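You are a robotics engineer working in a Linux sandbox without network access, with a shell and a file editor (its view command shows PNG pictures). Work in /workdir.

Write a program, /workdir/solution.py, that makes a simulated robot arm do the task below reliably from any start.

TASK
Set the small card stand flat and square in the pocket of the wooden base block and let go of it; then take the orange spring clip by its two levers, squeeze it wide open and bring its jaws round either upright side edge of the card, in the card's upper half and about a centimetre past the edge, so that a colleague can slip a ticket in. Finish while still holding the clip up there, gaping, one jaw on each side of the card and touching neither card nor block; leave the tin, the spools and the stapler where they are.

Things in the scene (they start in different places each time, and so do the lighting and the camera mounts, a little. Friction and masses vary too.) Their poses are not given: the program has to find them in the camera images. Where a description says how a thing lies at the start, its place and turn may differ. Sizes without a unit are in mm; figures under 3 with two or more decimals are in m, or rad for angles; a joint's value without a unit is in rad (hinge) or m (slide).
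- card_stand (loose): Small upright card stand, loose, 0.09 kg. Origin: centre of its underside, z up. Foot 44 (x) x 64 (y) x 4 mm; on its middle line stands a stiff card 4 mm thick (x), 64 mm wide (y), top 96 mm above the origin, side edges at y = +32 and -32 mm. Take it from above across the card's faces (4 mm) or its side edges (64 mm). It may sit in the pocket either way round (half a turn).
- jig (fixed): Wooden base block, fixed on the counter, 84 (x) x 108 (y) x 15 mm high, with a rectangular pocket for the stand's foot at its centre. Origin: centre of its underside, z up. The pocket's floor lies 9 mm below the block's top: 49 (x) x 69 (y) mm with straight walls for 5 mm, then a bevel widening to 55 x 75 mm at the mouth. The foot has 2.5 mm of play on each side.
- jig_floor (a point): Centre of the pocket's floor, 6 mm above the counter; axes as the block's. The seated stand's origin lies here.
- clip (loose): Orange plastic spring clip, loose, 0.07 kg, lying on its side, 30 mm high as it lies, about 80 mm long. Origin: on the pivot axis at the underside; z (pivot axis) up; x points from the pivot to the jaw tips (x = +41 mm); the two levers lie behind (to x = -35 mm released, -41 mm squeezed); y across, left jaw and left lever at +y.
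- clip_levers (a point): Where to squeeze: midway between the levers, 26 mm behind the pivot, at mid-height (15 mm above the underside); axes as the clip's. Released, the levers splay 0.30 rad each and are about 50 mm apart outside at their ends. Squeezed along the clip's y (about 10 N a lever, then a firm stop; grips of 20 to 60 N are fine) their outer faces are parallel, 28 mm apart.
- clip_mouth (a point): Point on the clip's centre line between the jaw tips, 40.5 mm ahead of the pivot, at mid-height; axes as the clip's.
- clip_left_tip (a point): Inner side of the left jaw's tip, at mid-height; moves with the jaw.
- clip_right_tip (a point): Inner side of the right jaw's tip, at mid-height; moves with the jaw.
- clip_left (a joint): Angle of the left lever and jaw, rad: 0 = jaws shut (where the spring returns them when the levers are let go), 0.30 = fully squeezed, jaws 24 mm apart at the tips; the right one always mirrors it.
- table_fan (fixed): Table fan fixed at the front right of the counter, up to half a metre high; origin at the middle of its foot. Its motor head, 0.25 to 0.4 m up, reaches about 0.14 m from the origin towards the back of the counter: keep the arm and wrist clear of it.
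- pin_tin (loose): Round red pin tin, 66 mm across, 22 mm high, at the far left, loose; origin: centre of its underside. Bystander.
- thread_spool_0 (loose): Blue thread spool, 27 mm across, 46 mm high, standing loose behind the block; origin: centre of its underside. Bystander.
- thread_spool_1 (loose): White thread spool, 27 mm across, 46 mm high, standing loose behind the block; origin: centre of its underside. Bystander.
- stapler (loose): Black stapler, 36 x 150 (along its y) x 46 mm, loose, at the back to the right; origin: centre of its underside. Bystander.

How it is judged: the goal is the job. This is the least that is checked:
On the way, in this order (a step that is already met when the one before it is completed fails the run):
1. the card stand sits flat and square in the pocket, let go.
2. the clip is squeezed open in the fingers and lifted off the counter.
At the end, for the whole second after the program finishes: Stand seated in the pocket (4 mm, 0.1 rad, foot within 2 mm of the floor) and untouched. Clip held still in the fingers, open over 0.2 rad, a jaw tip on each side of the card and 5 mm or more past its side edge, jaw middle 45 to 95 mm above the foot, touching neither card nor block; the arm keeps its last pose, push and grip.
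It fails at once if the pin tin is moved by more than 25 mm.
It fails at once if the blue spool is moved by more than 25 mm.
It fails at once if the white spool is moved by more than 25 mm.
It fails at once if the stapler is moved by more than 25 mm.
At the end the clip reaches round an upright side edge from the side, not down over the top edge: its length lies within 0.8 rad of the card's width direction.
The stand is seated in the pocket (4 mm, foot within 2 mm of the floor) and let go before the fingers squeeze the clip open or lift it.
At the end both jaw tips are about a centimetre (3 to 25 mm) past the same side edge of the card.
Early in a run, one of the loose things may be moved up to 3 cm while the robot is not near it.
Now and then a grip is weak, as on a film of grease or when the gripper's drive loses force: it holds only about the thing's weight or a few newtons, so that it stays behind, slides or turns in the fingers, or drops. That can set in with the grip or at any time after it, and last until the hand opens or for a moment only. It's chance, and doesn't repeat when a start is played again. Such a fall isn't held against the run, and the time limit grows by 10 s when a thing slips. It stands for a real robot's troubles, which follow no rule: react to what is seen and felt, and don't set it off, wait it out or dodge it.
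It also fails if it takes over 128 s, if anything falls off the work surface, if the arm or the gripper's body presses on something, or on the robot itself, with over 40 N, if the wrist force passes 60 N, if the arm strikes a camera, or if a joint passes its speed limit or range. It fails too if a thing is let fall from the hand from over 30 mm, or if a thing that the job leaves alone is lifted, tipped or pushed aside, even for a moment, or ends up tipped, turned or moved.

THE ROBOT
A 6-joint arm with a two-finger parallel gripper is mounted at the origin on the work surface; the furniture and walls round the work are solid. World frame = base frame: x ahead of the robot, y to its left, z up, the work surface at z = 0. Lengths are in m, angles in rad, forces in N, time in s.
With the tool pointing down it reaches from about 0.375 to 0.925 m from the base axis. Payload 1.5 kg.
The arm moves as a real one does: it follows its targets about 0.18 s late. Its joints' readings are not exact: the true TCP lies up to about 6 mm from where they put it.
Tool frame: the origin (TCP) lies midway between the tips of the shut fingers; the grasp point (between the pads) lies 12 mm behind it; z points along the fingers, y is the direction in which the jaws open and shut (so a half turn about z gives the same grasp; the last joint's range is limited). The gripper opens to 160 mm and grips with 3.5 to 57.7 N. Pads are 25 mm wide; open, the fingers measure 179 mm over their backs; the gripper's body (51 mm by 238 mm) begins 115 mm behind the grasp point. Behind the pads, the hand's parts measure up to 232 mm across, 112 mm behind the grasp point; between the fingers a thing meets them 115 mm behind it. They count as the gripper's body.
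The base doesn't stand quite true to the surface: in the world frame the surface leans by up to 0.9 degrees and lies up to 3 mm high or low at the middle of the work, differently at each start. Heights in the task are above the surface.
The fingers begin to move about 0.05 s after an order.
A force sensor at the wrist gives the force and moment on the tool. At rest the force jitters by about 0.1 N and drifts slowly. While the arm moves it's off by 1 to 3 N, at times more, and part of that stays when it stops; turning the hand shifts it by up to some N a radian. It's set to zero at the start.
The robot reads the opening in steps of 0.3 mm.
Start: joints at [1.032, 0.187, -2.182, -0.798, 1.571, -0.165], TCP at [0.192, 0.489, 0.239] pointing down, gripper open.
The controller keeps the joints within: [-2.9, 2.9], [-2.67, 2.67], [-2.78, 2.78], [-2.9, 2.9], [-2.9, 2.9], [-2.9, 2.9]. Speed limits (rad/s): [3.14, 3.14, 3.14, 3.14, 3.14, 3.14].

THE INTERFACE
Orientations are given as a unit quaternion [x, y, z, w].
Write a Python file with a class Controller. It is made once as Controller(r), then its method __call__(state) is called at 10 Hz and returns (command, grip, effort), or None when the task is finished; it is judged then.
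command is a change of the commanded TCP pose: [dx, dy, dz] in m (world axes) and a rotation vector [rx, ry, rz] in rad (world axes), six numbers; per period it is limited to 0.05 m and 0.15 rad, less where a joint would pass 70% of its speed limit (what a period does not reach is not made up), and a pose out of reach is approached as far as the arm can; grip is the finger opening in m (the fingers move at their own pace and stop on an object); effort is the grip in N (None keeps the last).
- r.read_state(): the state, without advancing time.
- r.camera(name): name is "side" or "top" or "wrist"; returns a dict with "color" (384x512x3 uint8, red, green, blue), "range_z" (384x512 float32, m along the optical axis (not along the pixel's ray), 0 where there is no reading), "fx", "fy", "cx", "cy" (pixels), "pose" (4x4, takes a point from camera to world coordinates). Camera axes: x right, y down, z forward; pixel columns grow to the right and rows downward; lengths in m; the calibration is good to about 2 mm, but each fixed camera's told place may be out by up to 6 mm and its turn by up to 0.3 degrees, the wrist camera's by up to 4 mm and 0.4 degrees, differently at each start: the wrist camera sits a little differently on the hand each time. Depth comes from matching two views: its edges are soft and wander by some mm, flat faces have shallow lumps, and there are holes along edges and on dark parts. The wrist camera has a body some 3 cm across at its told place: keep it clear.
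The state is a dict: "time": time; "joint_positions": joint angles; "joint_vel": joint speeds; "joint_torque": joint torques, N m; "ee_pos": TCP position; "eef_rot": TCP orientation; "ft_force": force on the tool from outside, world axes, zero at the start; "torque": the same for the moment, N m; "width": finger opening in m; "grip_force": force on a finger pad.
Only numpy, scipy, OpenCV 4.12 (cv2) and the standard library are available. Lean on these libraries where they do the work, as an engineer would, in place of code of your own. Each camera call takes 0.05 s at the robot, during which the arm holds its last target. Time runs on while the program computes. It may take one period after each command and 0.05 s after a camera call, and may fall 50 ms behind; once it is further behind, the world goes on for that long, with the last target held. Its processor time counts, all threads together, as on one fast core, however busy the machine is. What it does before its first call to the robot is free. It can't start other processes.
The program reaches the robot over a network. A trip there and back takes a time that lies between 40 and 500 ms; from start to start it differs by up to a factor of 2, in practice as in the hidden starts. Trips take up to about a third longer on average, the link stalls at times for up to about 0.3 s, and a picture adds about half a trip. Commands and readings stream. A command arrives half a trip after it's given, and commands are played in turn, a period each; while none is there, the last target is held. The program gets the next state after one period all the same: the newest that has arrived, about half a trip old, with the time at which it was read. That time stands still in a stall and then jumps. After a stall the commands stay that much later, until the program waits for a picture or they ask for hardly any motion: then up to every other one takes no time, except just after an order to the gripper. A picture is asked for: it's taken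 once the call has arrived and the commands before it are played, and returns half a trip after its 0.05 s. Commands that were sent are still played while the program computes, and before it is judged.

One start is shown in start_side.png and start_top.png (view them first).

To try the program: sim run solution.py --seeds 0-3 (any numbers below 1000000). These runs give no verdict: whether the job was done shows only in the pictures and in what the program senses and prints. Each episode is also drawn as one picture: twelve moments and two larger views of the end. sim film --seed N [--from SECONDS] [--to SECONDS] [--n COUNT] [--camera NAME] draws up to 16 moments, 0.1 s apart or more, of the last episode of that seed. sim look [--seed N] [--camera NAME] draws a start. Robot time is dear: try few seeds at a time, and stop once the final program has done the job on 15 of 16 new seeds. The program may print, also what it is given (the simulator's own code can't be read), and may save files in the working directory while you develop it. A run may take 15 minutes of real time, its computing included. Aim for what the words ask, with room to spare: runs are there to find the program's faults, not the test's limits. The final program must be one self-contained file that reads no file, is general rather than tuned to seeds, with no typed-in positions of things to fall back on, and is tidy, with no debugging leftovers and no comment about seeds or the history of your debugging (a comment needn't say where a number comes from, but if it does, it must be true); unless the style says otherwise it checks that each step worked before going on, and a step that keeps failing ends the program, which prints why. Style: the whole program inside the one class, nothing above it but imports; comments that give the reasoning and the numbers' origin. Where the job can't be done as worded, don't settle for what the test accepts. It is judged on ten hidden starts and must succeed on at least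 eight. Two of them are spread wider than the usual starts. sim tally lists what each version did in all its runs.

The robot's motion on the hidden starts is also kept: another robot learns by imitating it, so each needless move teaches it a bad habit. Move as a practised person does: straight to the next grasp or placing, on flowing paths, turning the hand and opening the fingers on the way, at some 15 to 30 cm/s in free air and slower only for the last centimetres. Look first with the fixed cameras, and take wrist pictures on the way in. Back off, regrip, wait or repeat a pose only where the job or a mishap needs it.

View /workdir/start_side.png

View /workdir/start_top.png

```bash
cd /workdir; ls -la; sim --help; sim run --help; sim look --help; sim film --help; nproc; python3 -c "import numpy,scipy,cv2;print(numpy.__version__,scipy.__version__,cv2.__version__)"; python3 -c "import matplotlib"
```

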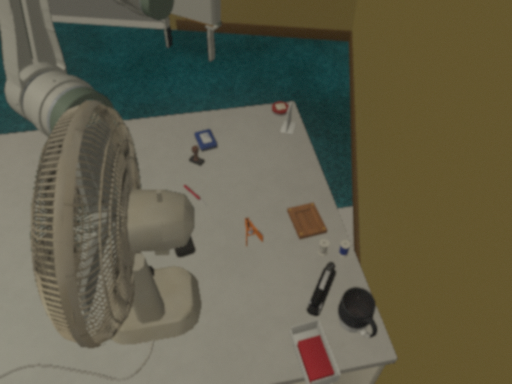

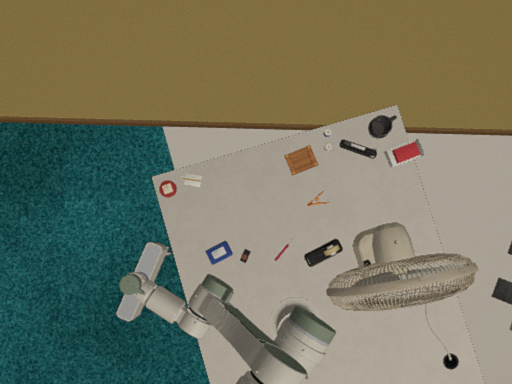

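```text
total 556
drwxr-xr-x  3 agent agent   4096 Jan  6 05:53 .
drwxr-xr-x 23 root  root    4096 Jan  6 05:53 ..
drwxr-xr-x  2 agent agent   4096 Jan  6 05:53 pics
-rw-r--r--  1 agent agent 233899 Jan  1  1970 start_side.png
-rw-r--r--  1 agent agent 319161 Jan  1  1970 start_top.png
usage: sim [-h] {run,look,film,tally} ...

positional arguments:
  {run,look,film,tally}

options:
  -h, --help            show this help message and exit
usage: sim run [-h] [--seeds SEEDS] [--film] program

positional arguments:
  program

options:
  -h, --help     show this help message and exit
  --seeds SEEDS
  --film
usage: sim look [-h] [--seed SEED] [--camera CAMERA]

options:
  -h, --help       show this help message and exit
  --seed SEED
  --camera CAMERA
usage: sim film [-h] [--seed SEED] [--from START] [--to STOP] [--n N]
                [--camera CAMERA]

options:
  -h, --help       show this help message and exit
  --seed SEED
  --from START
  --to STOP
  --n N
  --camera CAMERA
4
2.3.5 1.16.1 4.12.0
Traceback (most recent call last):
  File "<string>", line 1, in <module>
    import matplotlib
ModuleNotFoundError: No module named 'matplotlib'
```

```bash
cd /workdir; mkdir -p data; cat > cap.py <<'E'
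import numpy as np, pickle, time, os
class Controller:
    def __init__(s,r):
        s.r=r
        d={'state':r.read_state()}
        for n in ('top','side','wrist'):
            d[n]=r.camera(n); print(n,r.read_state()['time'])
        print(d['state'])
        for n in ('top','side','wrist'):
            print(n,{k:v for k,v in d[n].items() if k not in('color','range_z')})
        k=len(os.listdir('/workdir/data'))
        pickle.dump(d,open('/workdir/data/s%d_%d.pkl'%(k,os.getpid()),'wb'))
    def __call__(s,st):
        return None
E
sim run cap.py --seeds 0-1; ls data pics; sim tally
```

```text
seed 0: ran (3.05 s)
  peaks (forces smoothed over 0.04 s; joint_speed as a share of its limit): {'wrist_N': 0.03, 'joint_speed': 0.0}
  printed:
    top 0.4083
    side 0.9917
    wrist 1.575
    {'time': 0.0, 'joint_positions': array([ 1.03177835,  0.18700107, -2.18152647, -0.79186609,  1.57084184,
           -0.16527459]), 'joint_vel': array([ 8.42929943e-04, -5.01504789e-04, -8.88170967e-04, -5.34175776e-04,
           -1.35277448e-03,  2.45095752e-05]), 'joint_torque': array([-1.39301630e-01, -3.46880895e+01,  2.14138471e+01, -5.01479739e+00,
           -1.07336771e-02,  1.50017137e-02]), 'ee_pos': array([0.1908744 , 0.48734977, 0.23729795]), 'eef_rot': array([ 0.82616322,  0.56342323, -0.00267116,  0.0012105 ]), 'ft_force': array([0., 0., 0.]), 'torque': array([-6.61017673e-05, -9.30072984e-04,  5.62610821e-04]), 'grip_force': 0.0, 'width': 0.15988699999999997}
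    top {'fx': 502.7887336230817, 'fy': 502.7887336230817, 'cx': 268.75068578775563, 'cy': 196.67519351735243, 'pose': array([[ 0.00268047, -0.99746709,  0.07107895,  0.36722787],
           [-0.99997076, -0.00216456,  0.00733434,  0.10340844],
           [-0.00716191, -0.07109653, -0.99744373,  1.91991166],
           [ 0.        ,  0.        ,  0.        ,  1.        ]])}
    side {'fx': 433.20224411155965, 'fy': 433.20224411155965, 'cx': 260.1549216783787, 'cy': 185.02263714950038, 'pose': array([[ 0.99485673,  0.06124605, -0.08067837,  0.58563635],
           [ 0.09999839, -0.7207455 ,  0.68594916, -0.80473345],
           [-0.0161369 , -0.69048885, -0.72316302,  0.99211017],
           [ 0.        ,  0.        ,  0.        ,  1.        ]])}
    wrist {'fx': 402.59030905407565, 'fy': 402.59030905407565, 'cx': 263.92871746967234, 'cy': 182.11028577367983, 'pose': array([[ 9.30815956e-01, -3.54724242e-01, -8.80475367e-02,
             2.14766410e-01],
           [-3.65487243e-01, -9.03963697e-01, -2.21965558e-01,
             5.58888675e-01],
           [-8.55212642e-04,  2.38789334e-01, -9.71071018e-01,
             4.37076577e-01],
           [ 0.00000000e+00,  0.00000000e+00,  0.00000000e+00,
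             1.00000000e+00]])}
seed 1: ran (2.94 s)
  peaks (forces smoothed over 0.04 s; joint_speed as a share of its limit): {'wrist_N': 0.41, 'joint_speed': 0.0}
  printed:
    top 0.3917
    side 0.9417
    wrist 1.4833
    {'time': 0.0, 'joint_positions': array([ 1.03191749,  0.19237968, -2.18949839, -0.79187417,  1.57091709,
           -0.16518157]), 'joint_vel': array([-7.41232326e-04, -3.70027084e-04, -7.61078666e-06, -2.06104898e-03,
            1.12881880e-03,  1.63681016e-03]), 'joint_torque': array([-3.91044478e-01, -3.15377693e+01,  1.95257887e+01, -5.10400564e+00,
            1.02270608e-02,  3.33221210e-02]), 'ee_pos': array([0.1883787 , 0.48335602, 0.23107101]), 'eef_rot': array([ 0.82611597,  0.56341829, -0.0087412 ,  0.00397806]), 'ft_force': array([0., 0., 0.]), 'torque': array([0.01078007, 0.0071863 , 0.00406205]), 'grip_force': 0.0, 'width': 0.15988699999999997}
    top {'fx': 502.7887336230817, 'fy': 502.7887336230817, 'cx': 268.75068578775563, 'cy': 196.67519351735243, 'pose': array([[-0.01925926, -0.99894724,  0.0416353 ,  0.3902698 ],
           [-0.99980819,  0.01909417, -0.00435916,  0.11031858],
           [ 0.00355957, -0.04171127, -0.99912337,  1.91389676],
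           [ 0.        ,  0.        ,  0.        ,  1.        ]])}
    side {'fx': 433.20224411155965, 'fy': 433.20224411155965, 'cx': 260.1549216783787, 'cy': 185.02263714950038, 'pose': array([[ 0.99166628,  0.08123456, -0.09999469,  0.61563433],
           [ 0.12713288, -0.74271669,  0.65742615, -0.79058813],
           [-0.020862  , -0.66465996, -0.74685468,  1.01931797],
           [ 0.        ,  0.        ,  0.        ,  1.        ]])}
    wrist {'fx': 402.59030905407565, 'fy': 402.59030905407565, 'cx': 263.92871746967234, 'cy': 182.11028577367983, 'pose': array([[ 0.93083957, -0.35288644, -0.09491503,  0.21362973],
           [-0.36541429, -0.90111739, -0.23336634,  0.55710683],
           [-0.00317777,  0.25190993, -0.96774547,  0.42968511],
           [ 0.        ,  0.        ,  0.        ,  1.        ]])}
2 run
data:
s0_877.pkl
s1_876.pkl

pics:
version 1, cap.py: 2 runs, on seeds 0-1; peak wrist force 0 N, highest fall 0 mm, largest shift of a thing to be left alone 0 mm
The program as it stands hasn't run.
```

```bash
cd /workdir; for s in 0 1 2 3 4 5 6 7; do sim look --seed $s --camera top; done; sim look --seed 0; ls -la pics . 
```

```bash
cd /workdir; cat > v.py <<'E'
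import pickle,cv2,numpy as np,glob
def cloud(c):
    v,u=np.mgrid[:384,:512]; z=c['range_z']
    P=np.stack([(u-c['cx'])/c['fx']*z,(v-c['cy'])/c['fy']*z,z],-1)
    return P@c['pose'][:3,:3].T+c['pose'][:3,3]
if __name__=='__main__':
  d=pickle.load(open(sorted(glob.glob('data/s0*'))[0],'rb'))
  rows=[]
  for n in('top','side','wrist'):
    c=d[n];P=cloud(c)
    h=cv2.applyColorMap(np.clip((P[...,2]+.02)/.14*255,0,255).astype('u1'),cv2.COLORMAP_TURBO);h[c['range_z']==0]=0
    im=np.hstack([c['color'][...,::-1],h])
    cv2.imwrite(f'pics/{n}.png',cv2.resize(im,None,fx=2,fy=2,interpolation=cv2.INTER_NEAREST))
E
python3 v.py
```

```text
picture: /workdir/pics/look_1.png
picture: /workdir/pics/look_2.png
picture: /workdir/pics/look_3.png
picture: /workdir/pics/look_4.png
picture: /workdir/pics/look_5.png
picture: /workdir/pics/look_6.png
picture: /workdir/pics/look_7.png
picture: /workdir/pics/look_8.png
picture: /workdir/pics/look_9.png
.:
total 564
drwxr-xr-x  4 agent agent   4096 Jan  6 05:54 .
drwxr-xr-x 23 root  root    4096 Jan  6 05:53 ..
-rw-r--r--  1 agent agent    543 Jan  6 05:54 cap.py
drwxr-xr-x  2 agent agent   4096 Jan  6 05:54 data
drwxr-xr-x  2 agent agent   4096 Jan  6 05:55 pics
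-rw-r--r--  1 agent agent 233899 Jan  1  1970 start_side.png
-rw-r--r--  1 agent agent 319161 Jan  1  1970 start_top.png

pics:
total 2816
drwxr-xr-x 2 agent agent   4096 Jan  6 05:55 .
drwxr-xr-x 4 agent agent   4096 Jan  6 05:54 ..
-rw-r--r-- 1 agent agent 321649 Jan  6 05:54 look_1.png
-rw-r--r-- 1 agent agent 326544 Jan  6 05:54 look_2.png
-rw-r--r-- 1 agent agent 327568 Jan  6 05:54 look_3.png
-rw-r--r-- 1 agent agent 323834 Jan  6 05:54 look_4.png
-rw-r--r-- 1 agent agent 327590 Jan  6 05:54 look_5.png
-rw-r--r-- 1 agent agent 330261 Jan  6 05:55 look_6.png
-rw-r--r-- 1 agent agent 326326 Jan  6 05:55 look_7.png
-rw-r--r-- 1 agent agent 329361 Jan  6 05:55 look_8.png
-rw-r--r-- 1 agent agent 245991 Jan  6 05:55 look_9.png
```

```bash
cd /workdir; python3 -c "
import cv2,numpy as np
im=[cv2.imread(f'pics/look_{i}.png') for i in range(1,9)]
print(im[0].shape)
im=[cv2.resize(i[60:330,100:460],None,fx=1.5,fy=1.5,interpolation=cv2.INTER_CUBIC) for i in im]
im.append(im[0]*0)
cv2.imwrite('pics/m.png',np.vstack([np.hstack(im[i:i+3]) for i in (0,3,6)]))"
```

View /workdir/pics/m.png

View /workdir/pics/top.png

View /workdir/pics/side.png

View /workdir/pics/wrist.png

```text
(384, 512, 3)
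```

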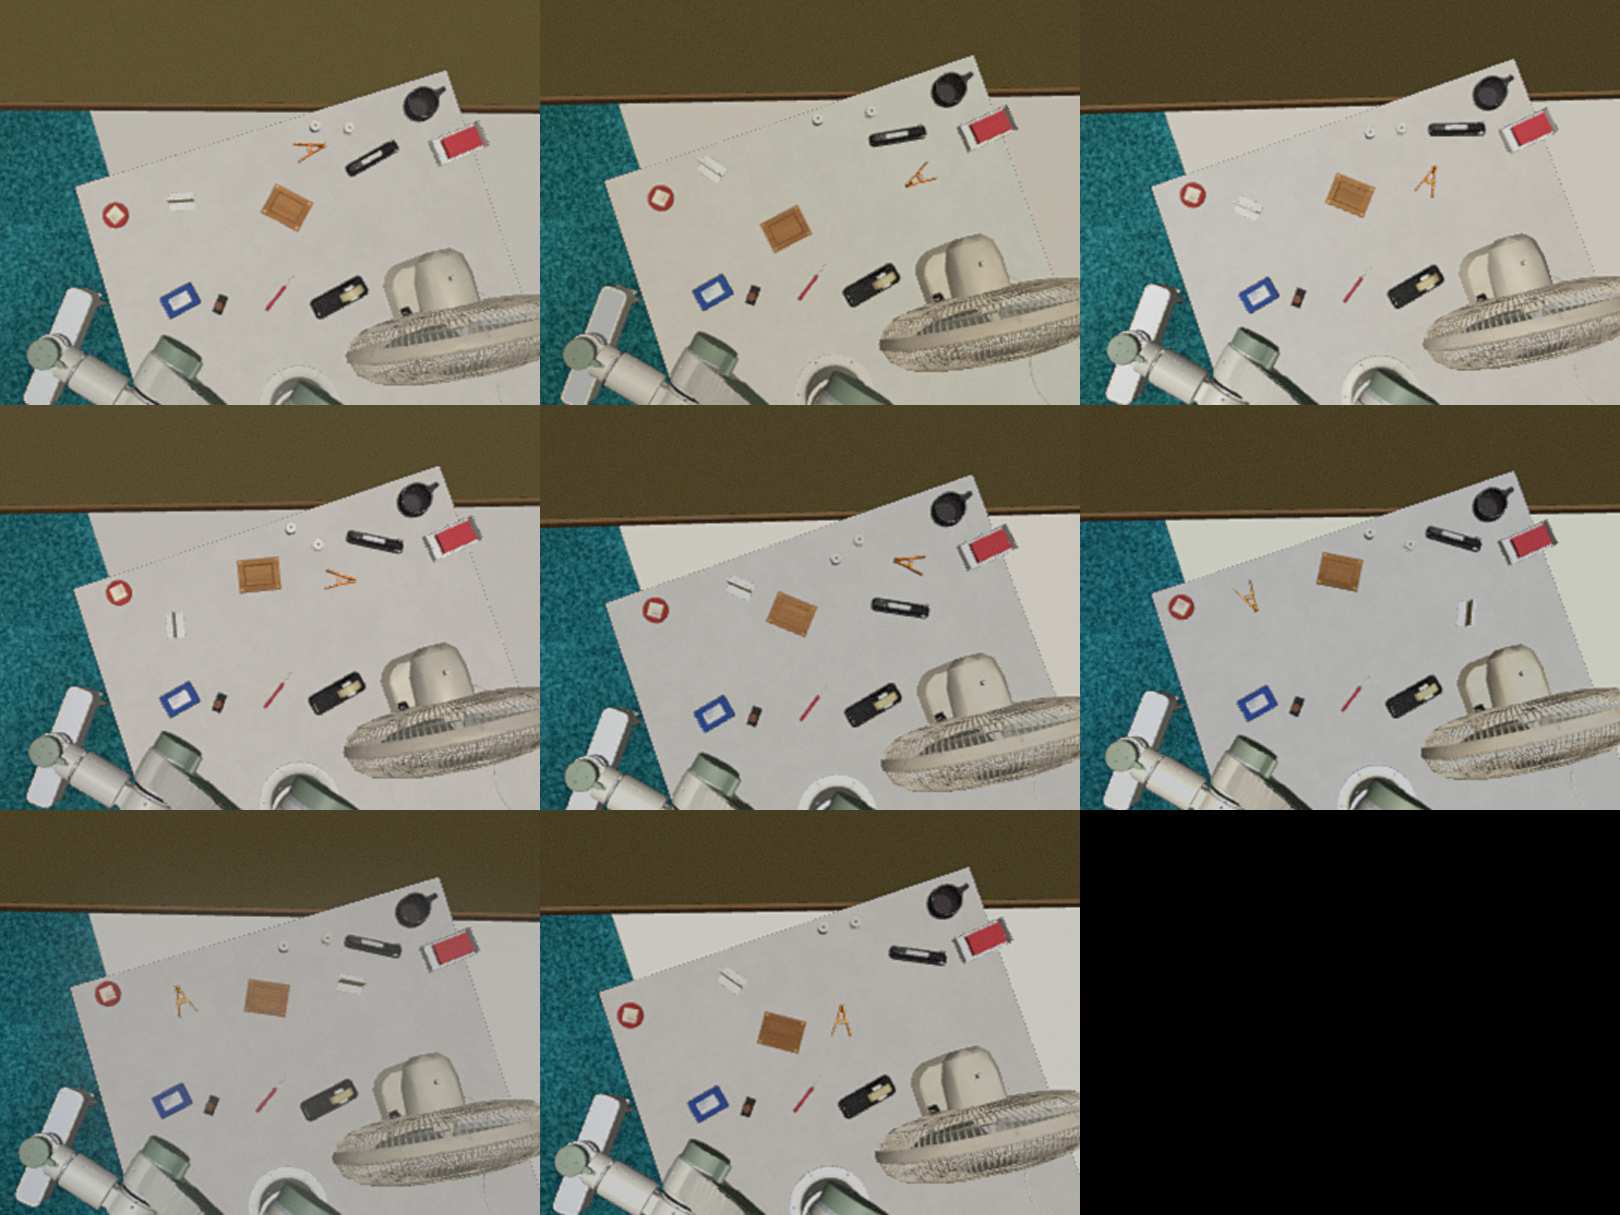

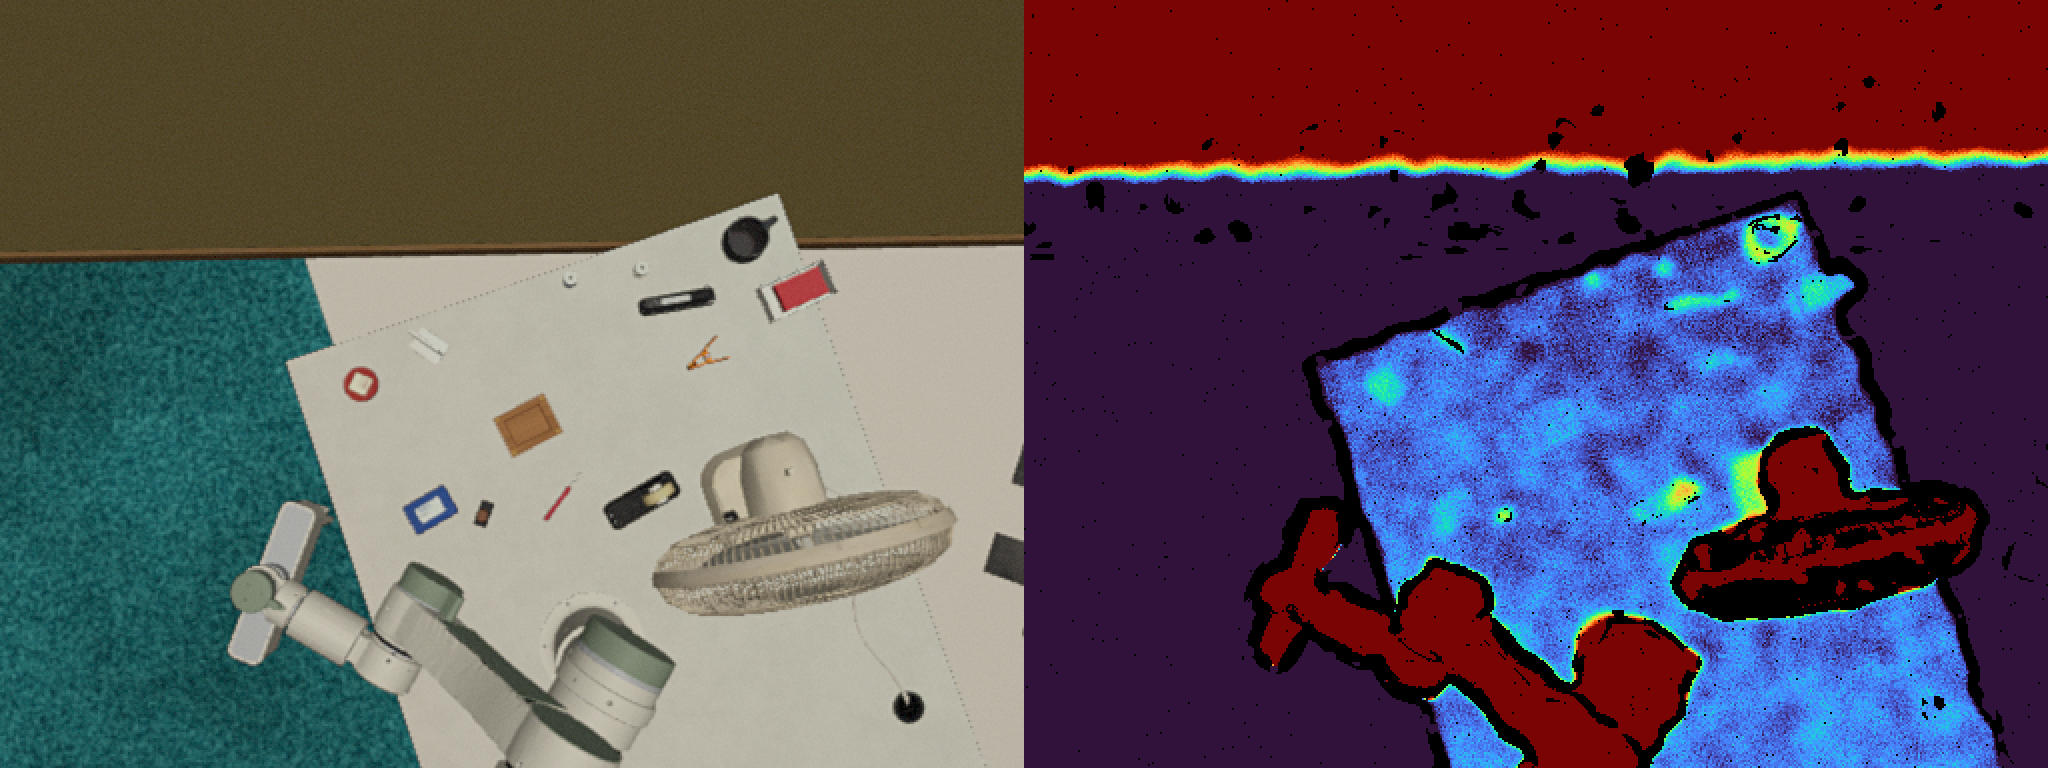

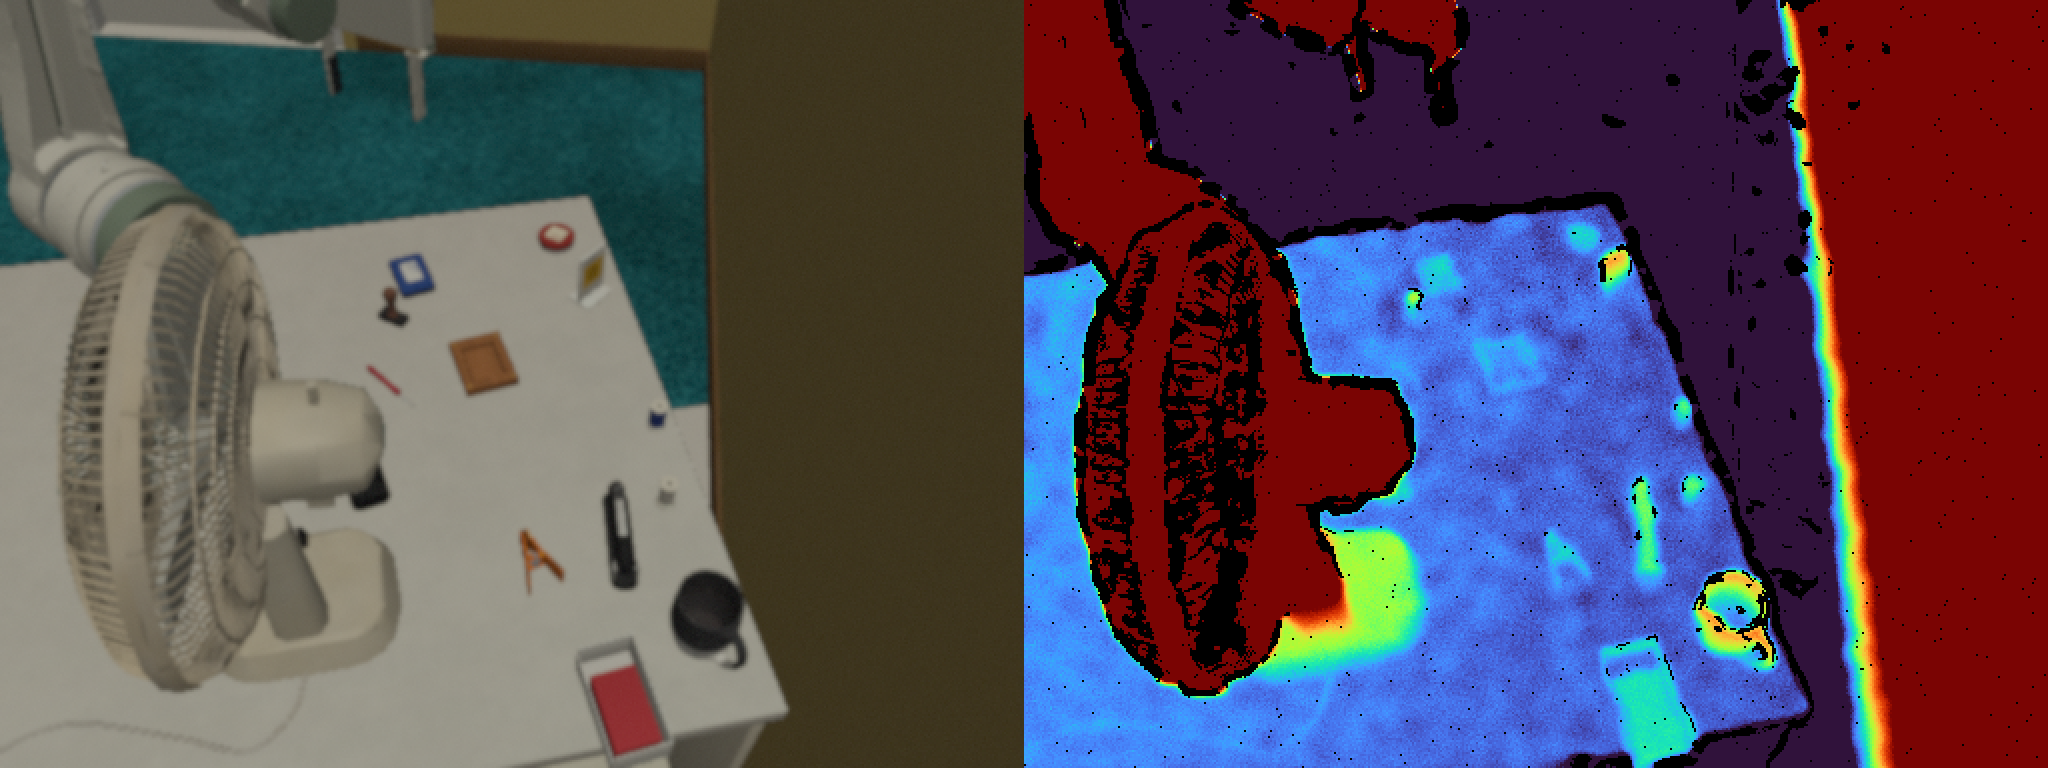

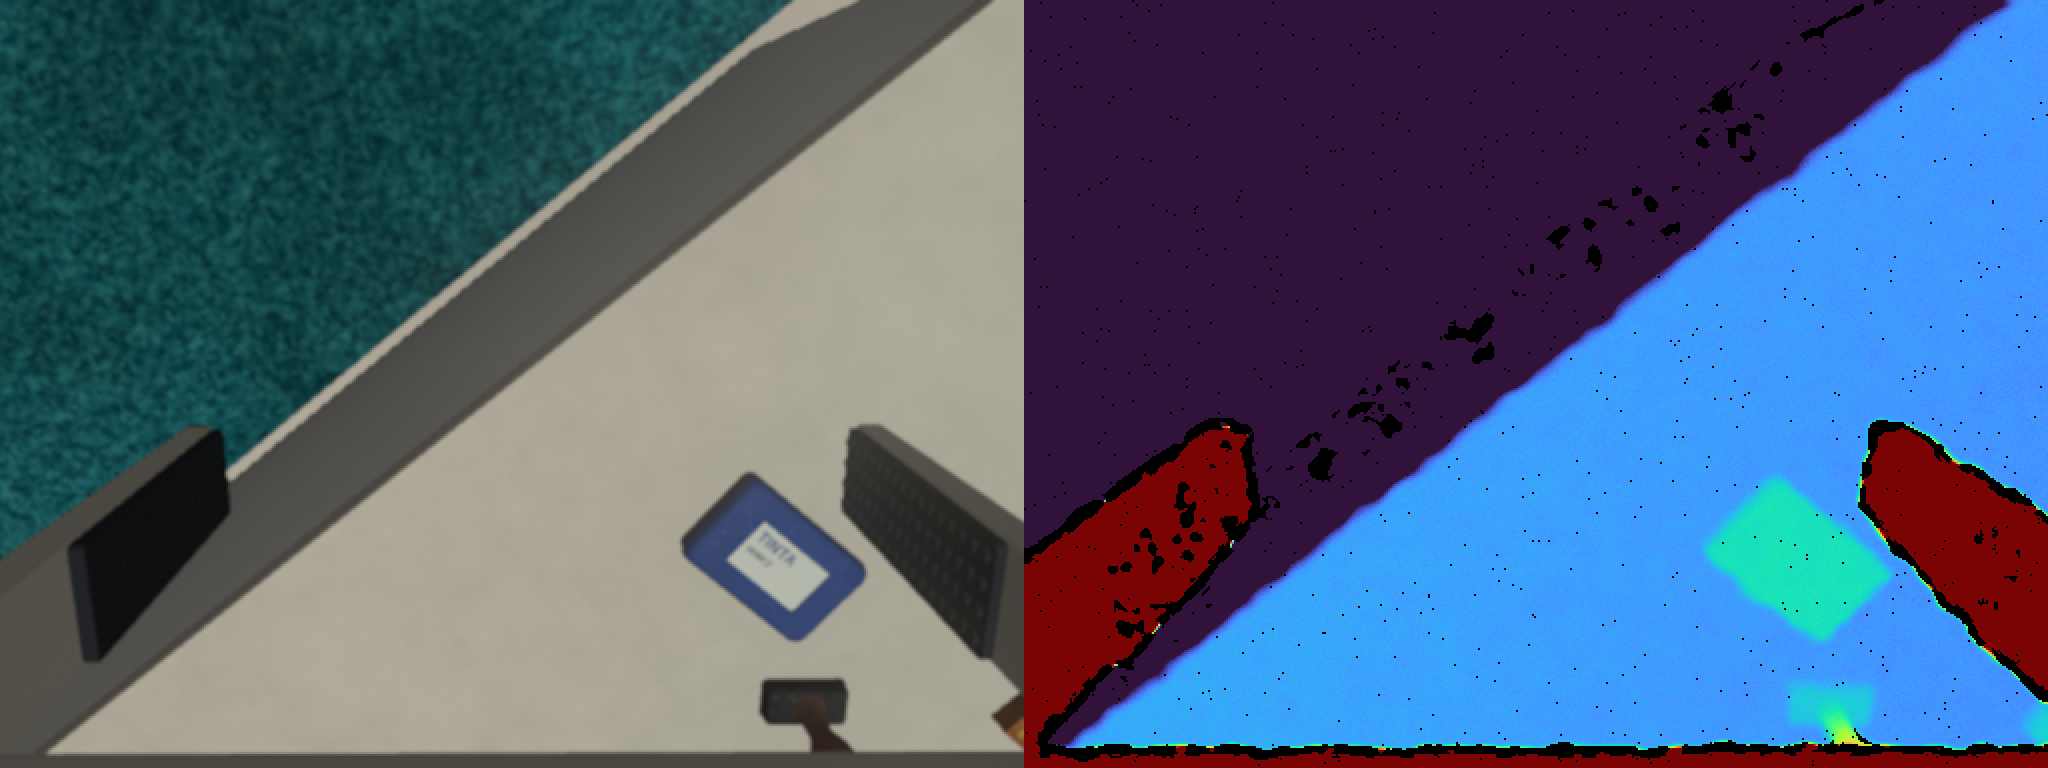

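```bash
cd /workdir; mkdir -p looks; for s in $(seq 8 31); do f=$(sim look --seed $s --camera top | awk '{print $2}'); cp $f looks/top_$s.png; done; python3 -c "
import cv2,numpy as np
im=[cv2.imread(f'looks/top_{i}.png')[90:290,140:450] for i in range(8,32)]
im=[cv2.resize(i,None,fx=1.4,fy=1.4,interpolation=cv2.INTER_CUBIC) for i in im]
cv2.imwrite('pics/m.png',np.vstack([np.hstack(im[i:i+4]) for i in range(0,24,4)]))"
```

```bash
cd /workdir; cat > a.py <<'E'
from v import *
from scipy.spatial.transform import Rotation as R
np.set_printoptions(precision=4,suppress=True)
for f in sorted(glob.glob('data/s*')):
    d=pickle.load(open(f,'rb')); st=d['state']
    T=np.eye(4);T[:3,:3]=R.from_quat(st['eef_rot']).as_matrix();T[:3,3]=st['ee_pos']
    print(np.linalg.inv(T)@d['wrist']['pose'])
# height map
H=np.full((700,700),-.1)
for n in('top','side'):
    P=cloud(d[n])[d[n]['range_z']>0]
    i=((1.1-P[:,0])/.002).astype(int);j=((.7-P[:,1])/.002).astype(int)
    k=(i>=0)&(i<700)&(j>=0)&(j<700)
    np.maximum.at(H,(i[k],j[k]),P[k,2])
H=cv2.dilate(H,np.ones((2,2)))
h=cv2.applyColorMap(np.clip((H+.1)/.8*255,0,255).astype('u1'),cv2.COLORMAP_TURBO)
for k in range(0,700,50):
    cv2.line(h,(k,0),(k,700),(255,255,255),1);cv2.line(h,(0,k),(700,k),(255,255,255),1)
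    cv2.putText(h,'%.1f'%(1.1-k*.002),(0,k+12),0,.4,(255,255,255));cv2.putText(h,'%.1f'%(.7-k*.002),(k,695),0,.4,(255,255,255))
cv2.imwrite('pics/h.png',cv2.resize(h,None,fx=1.6,fy=1.6))
E
python3 a.py
```

View /workdir/pics/m.png

View /workdir/pics/h.png

```text
[[-0.0004 -0.9723 -0.2336  0.0741]
 [ 1.     -0.0004  0.     -0.0041]
 [-0.0001 -0.2336  0.9723 -0.2   ]
 [ 0.      0.      0.      1.    ]]
[[-0.0004 -0.9724 -0.2332  0.0742]
 [ 1.     -0.0004  0.0001 -0.0041]
 [-0.0002 -0.2332  0.9724 -0.2002]
 [ 0.      0.      0.      1.    ]]
```

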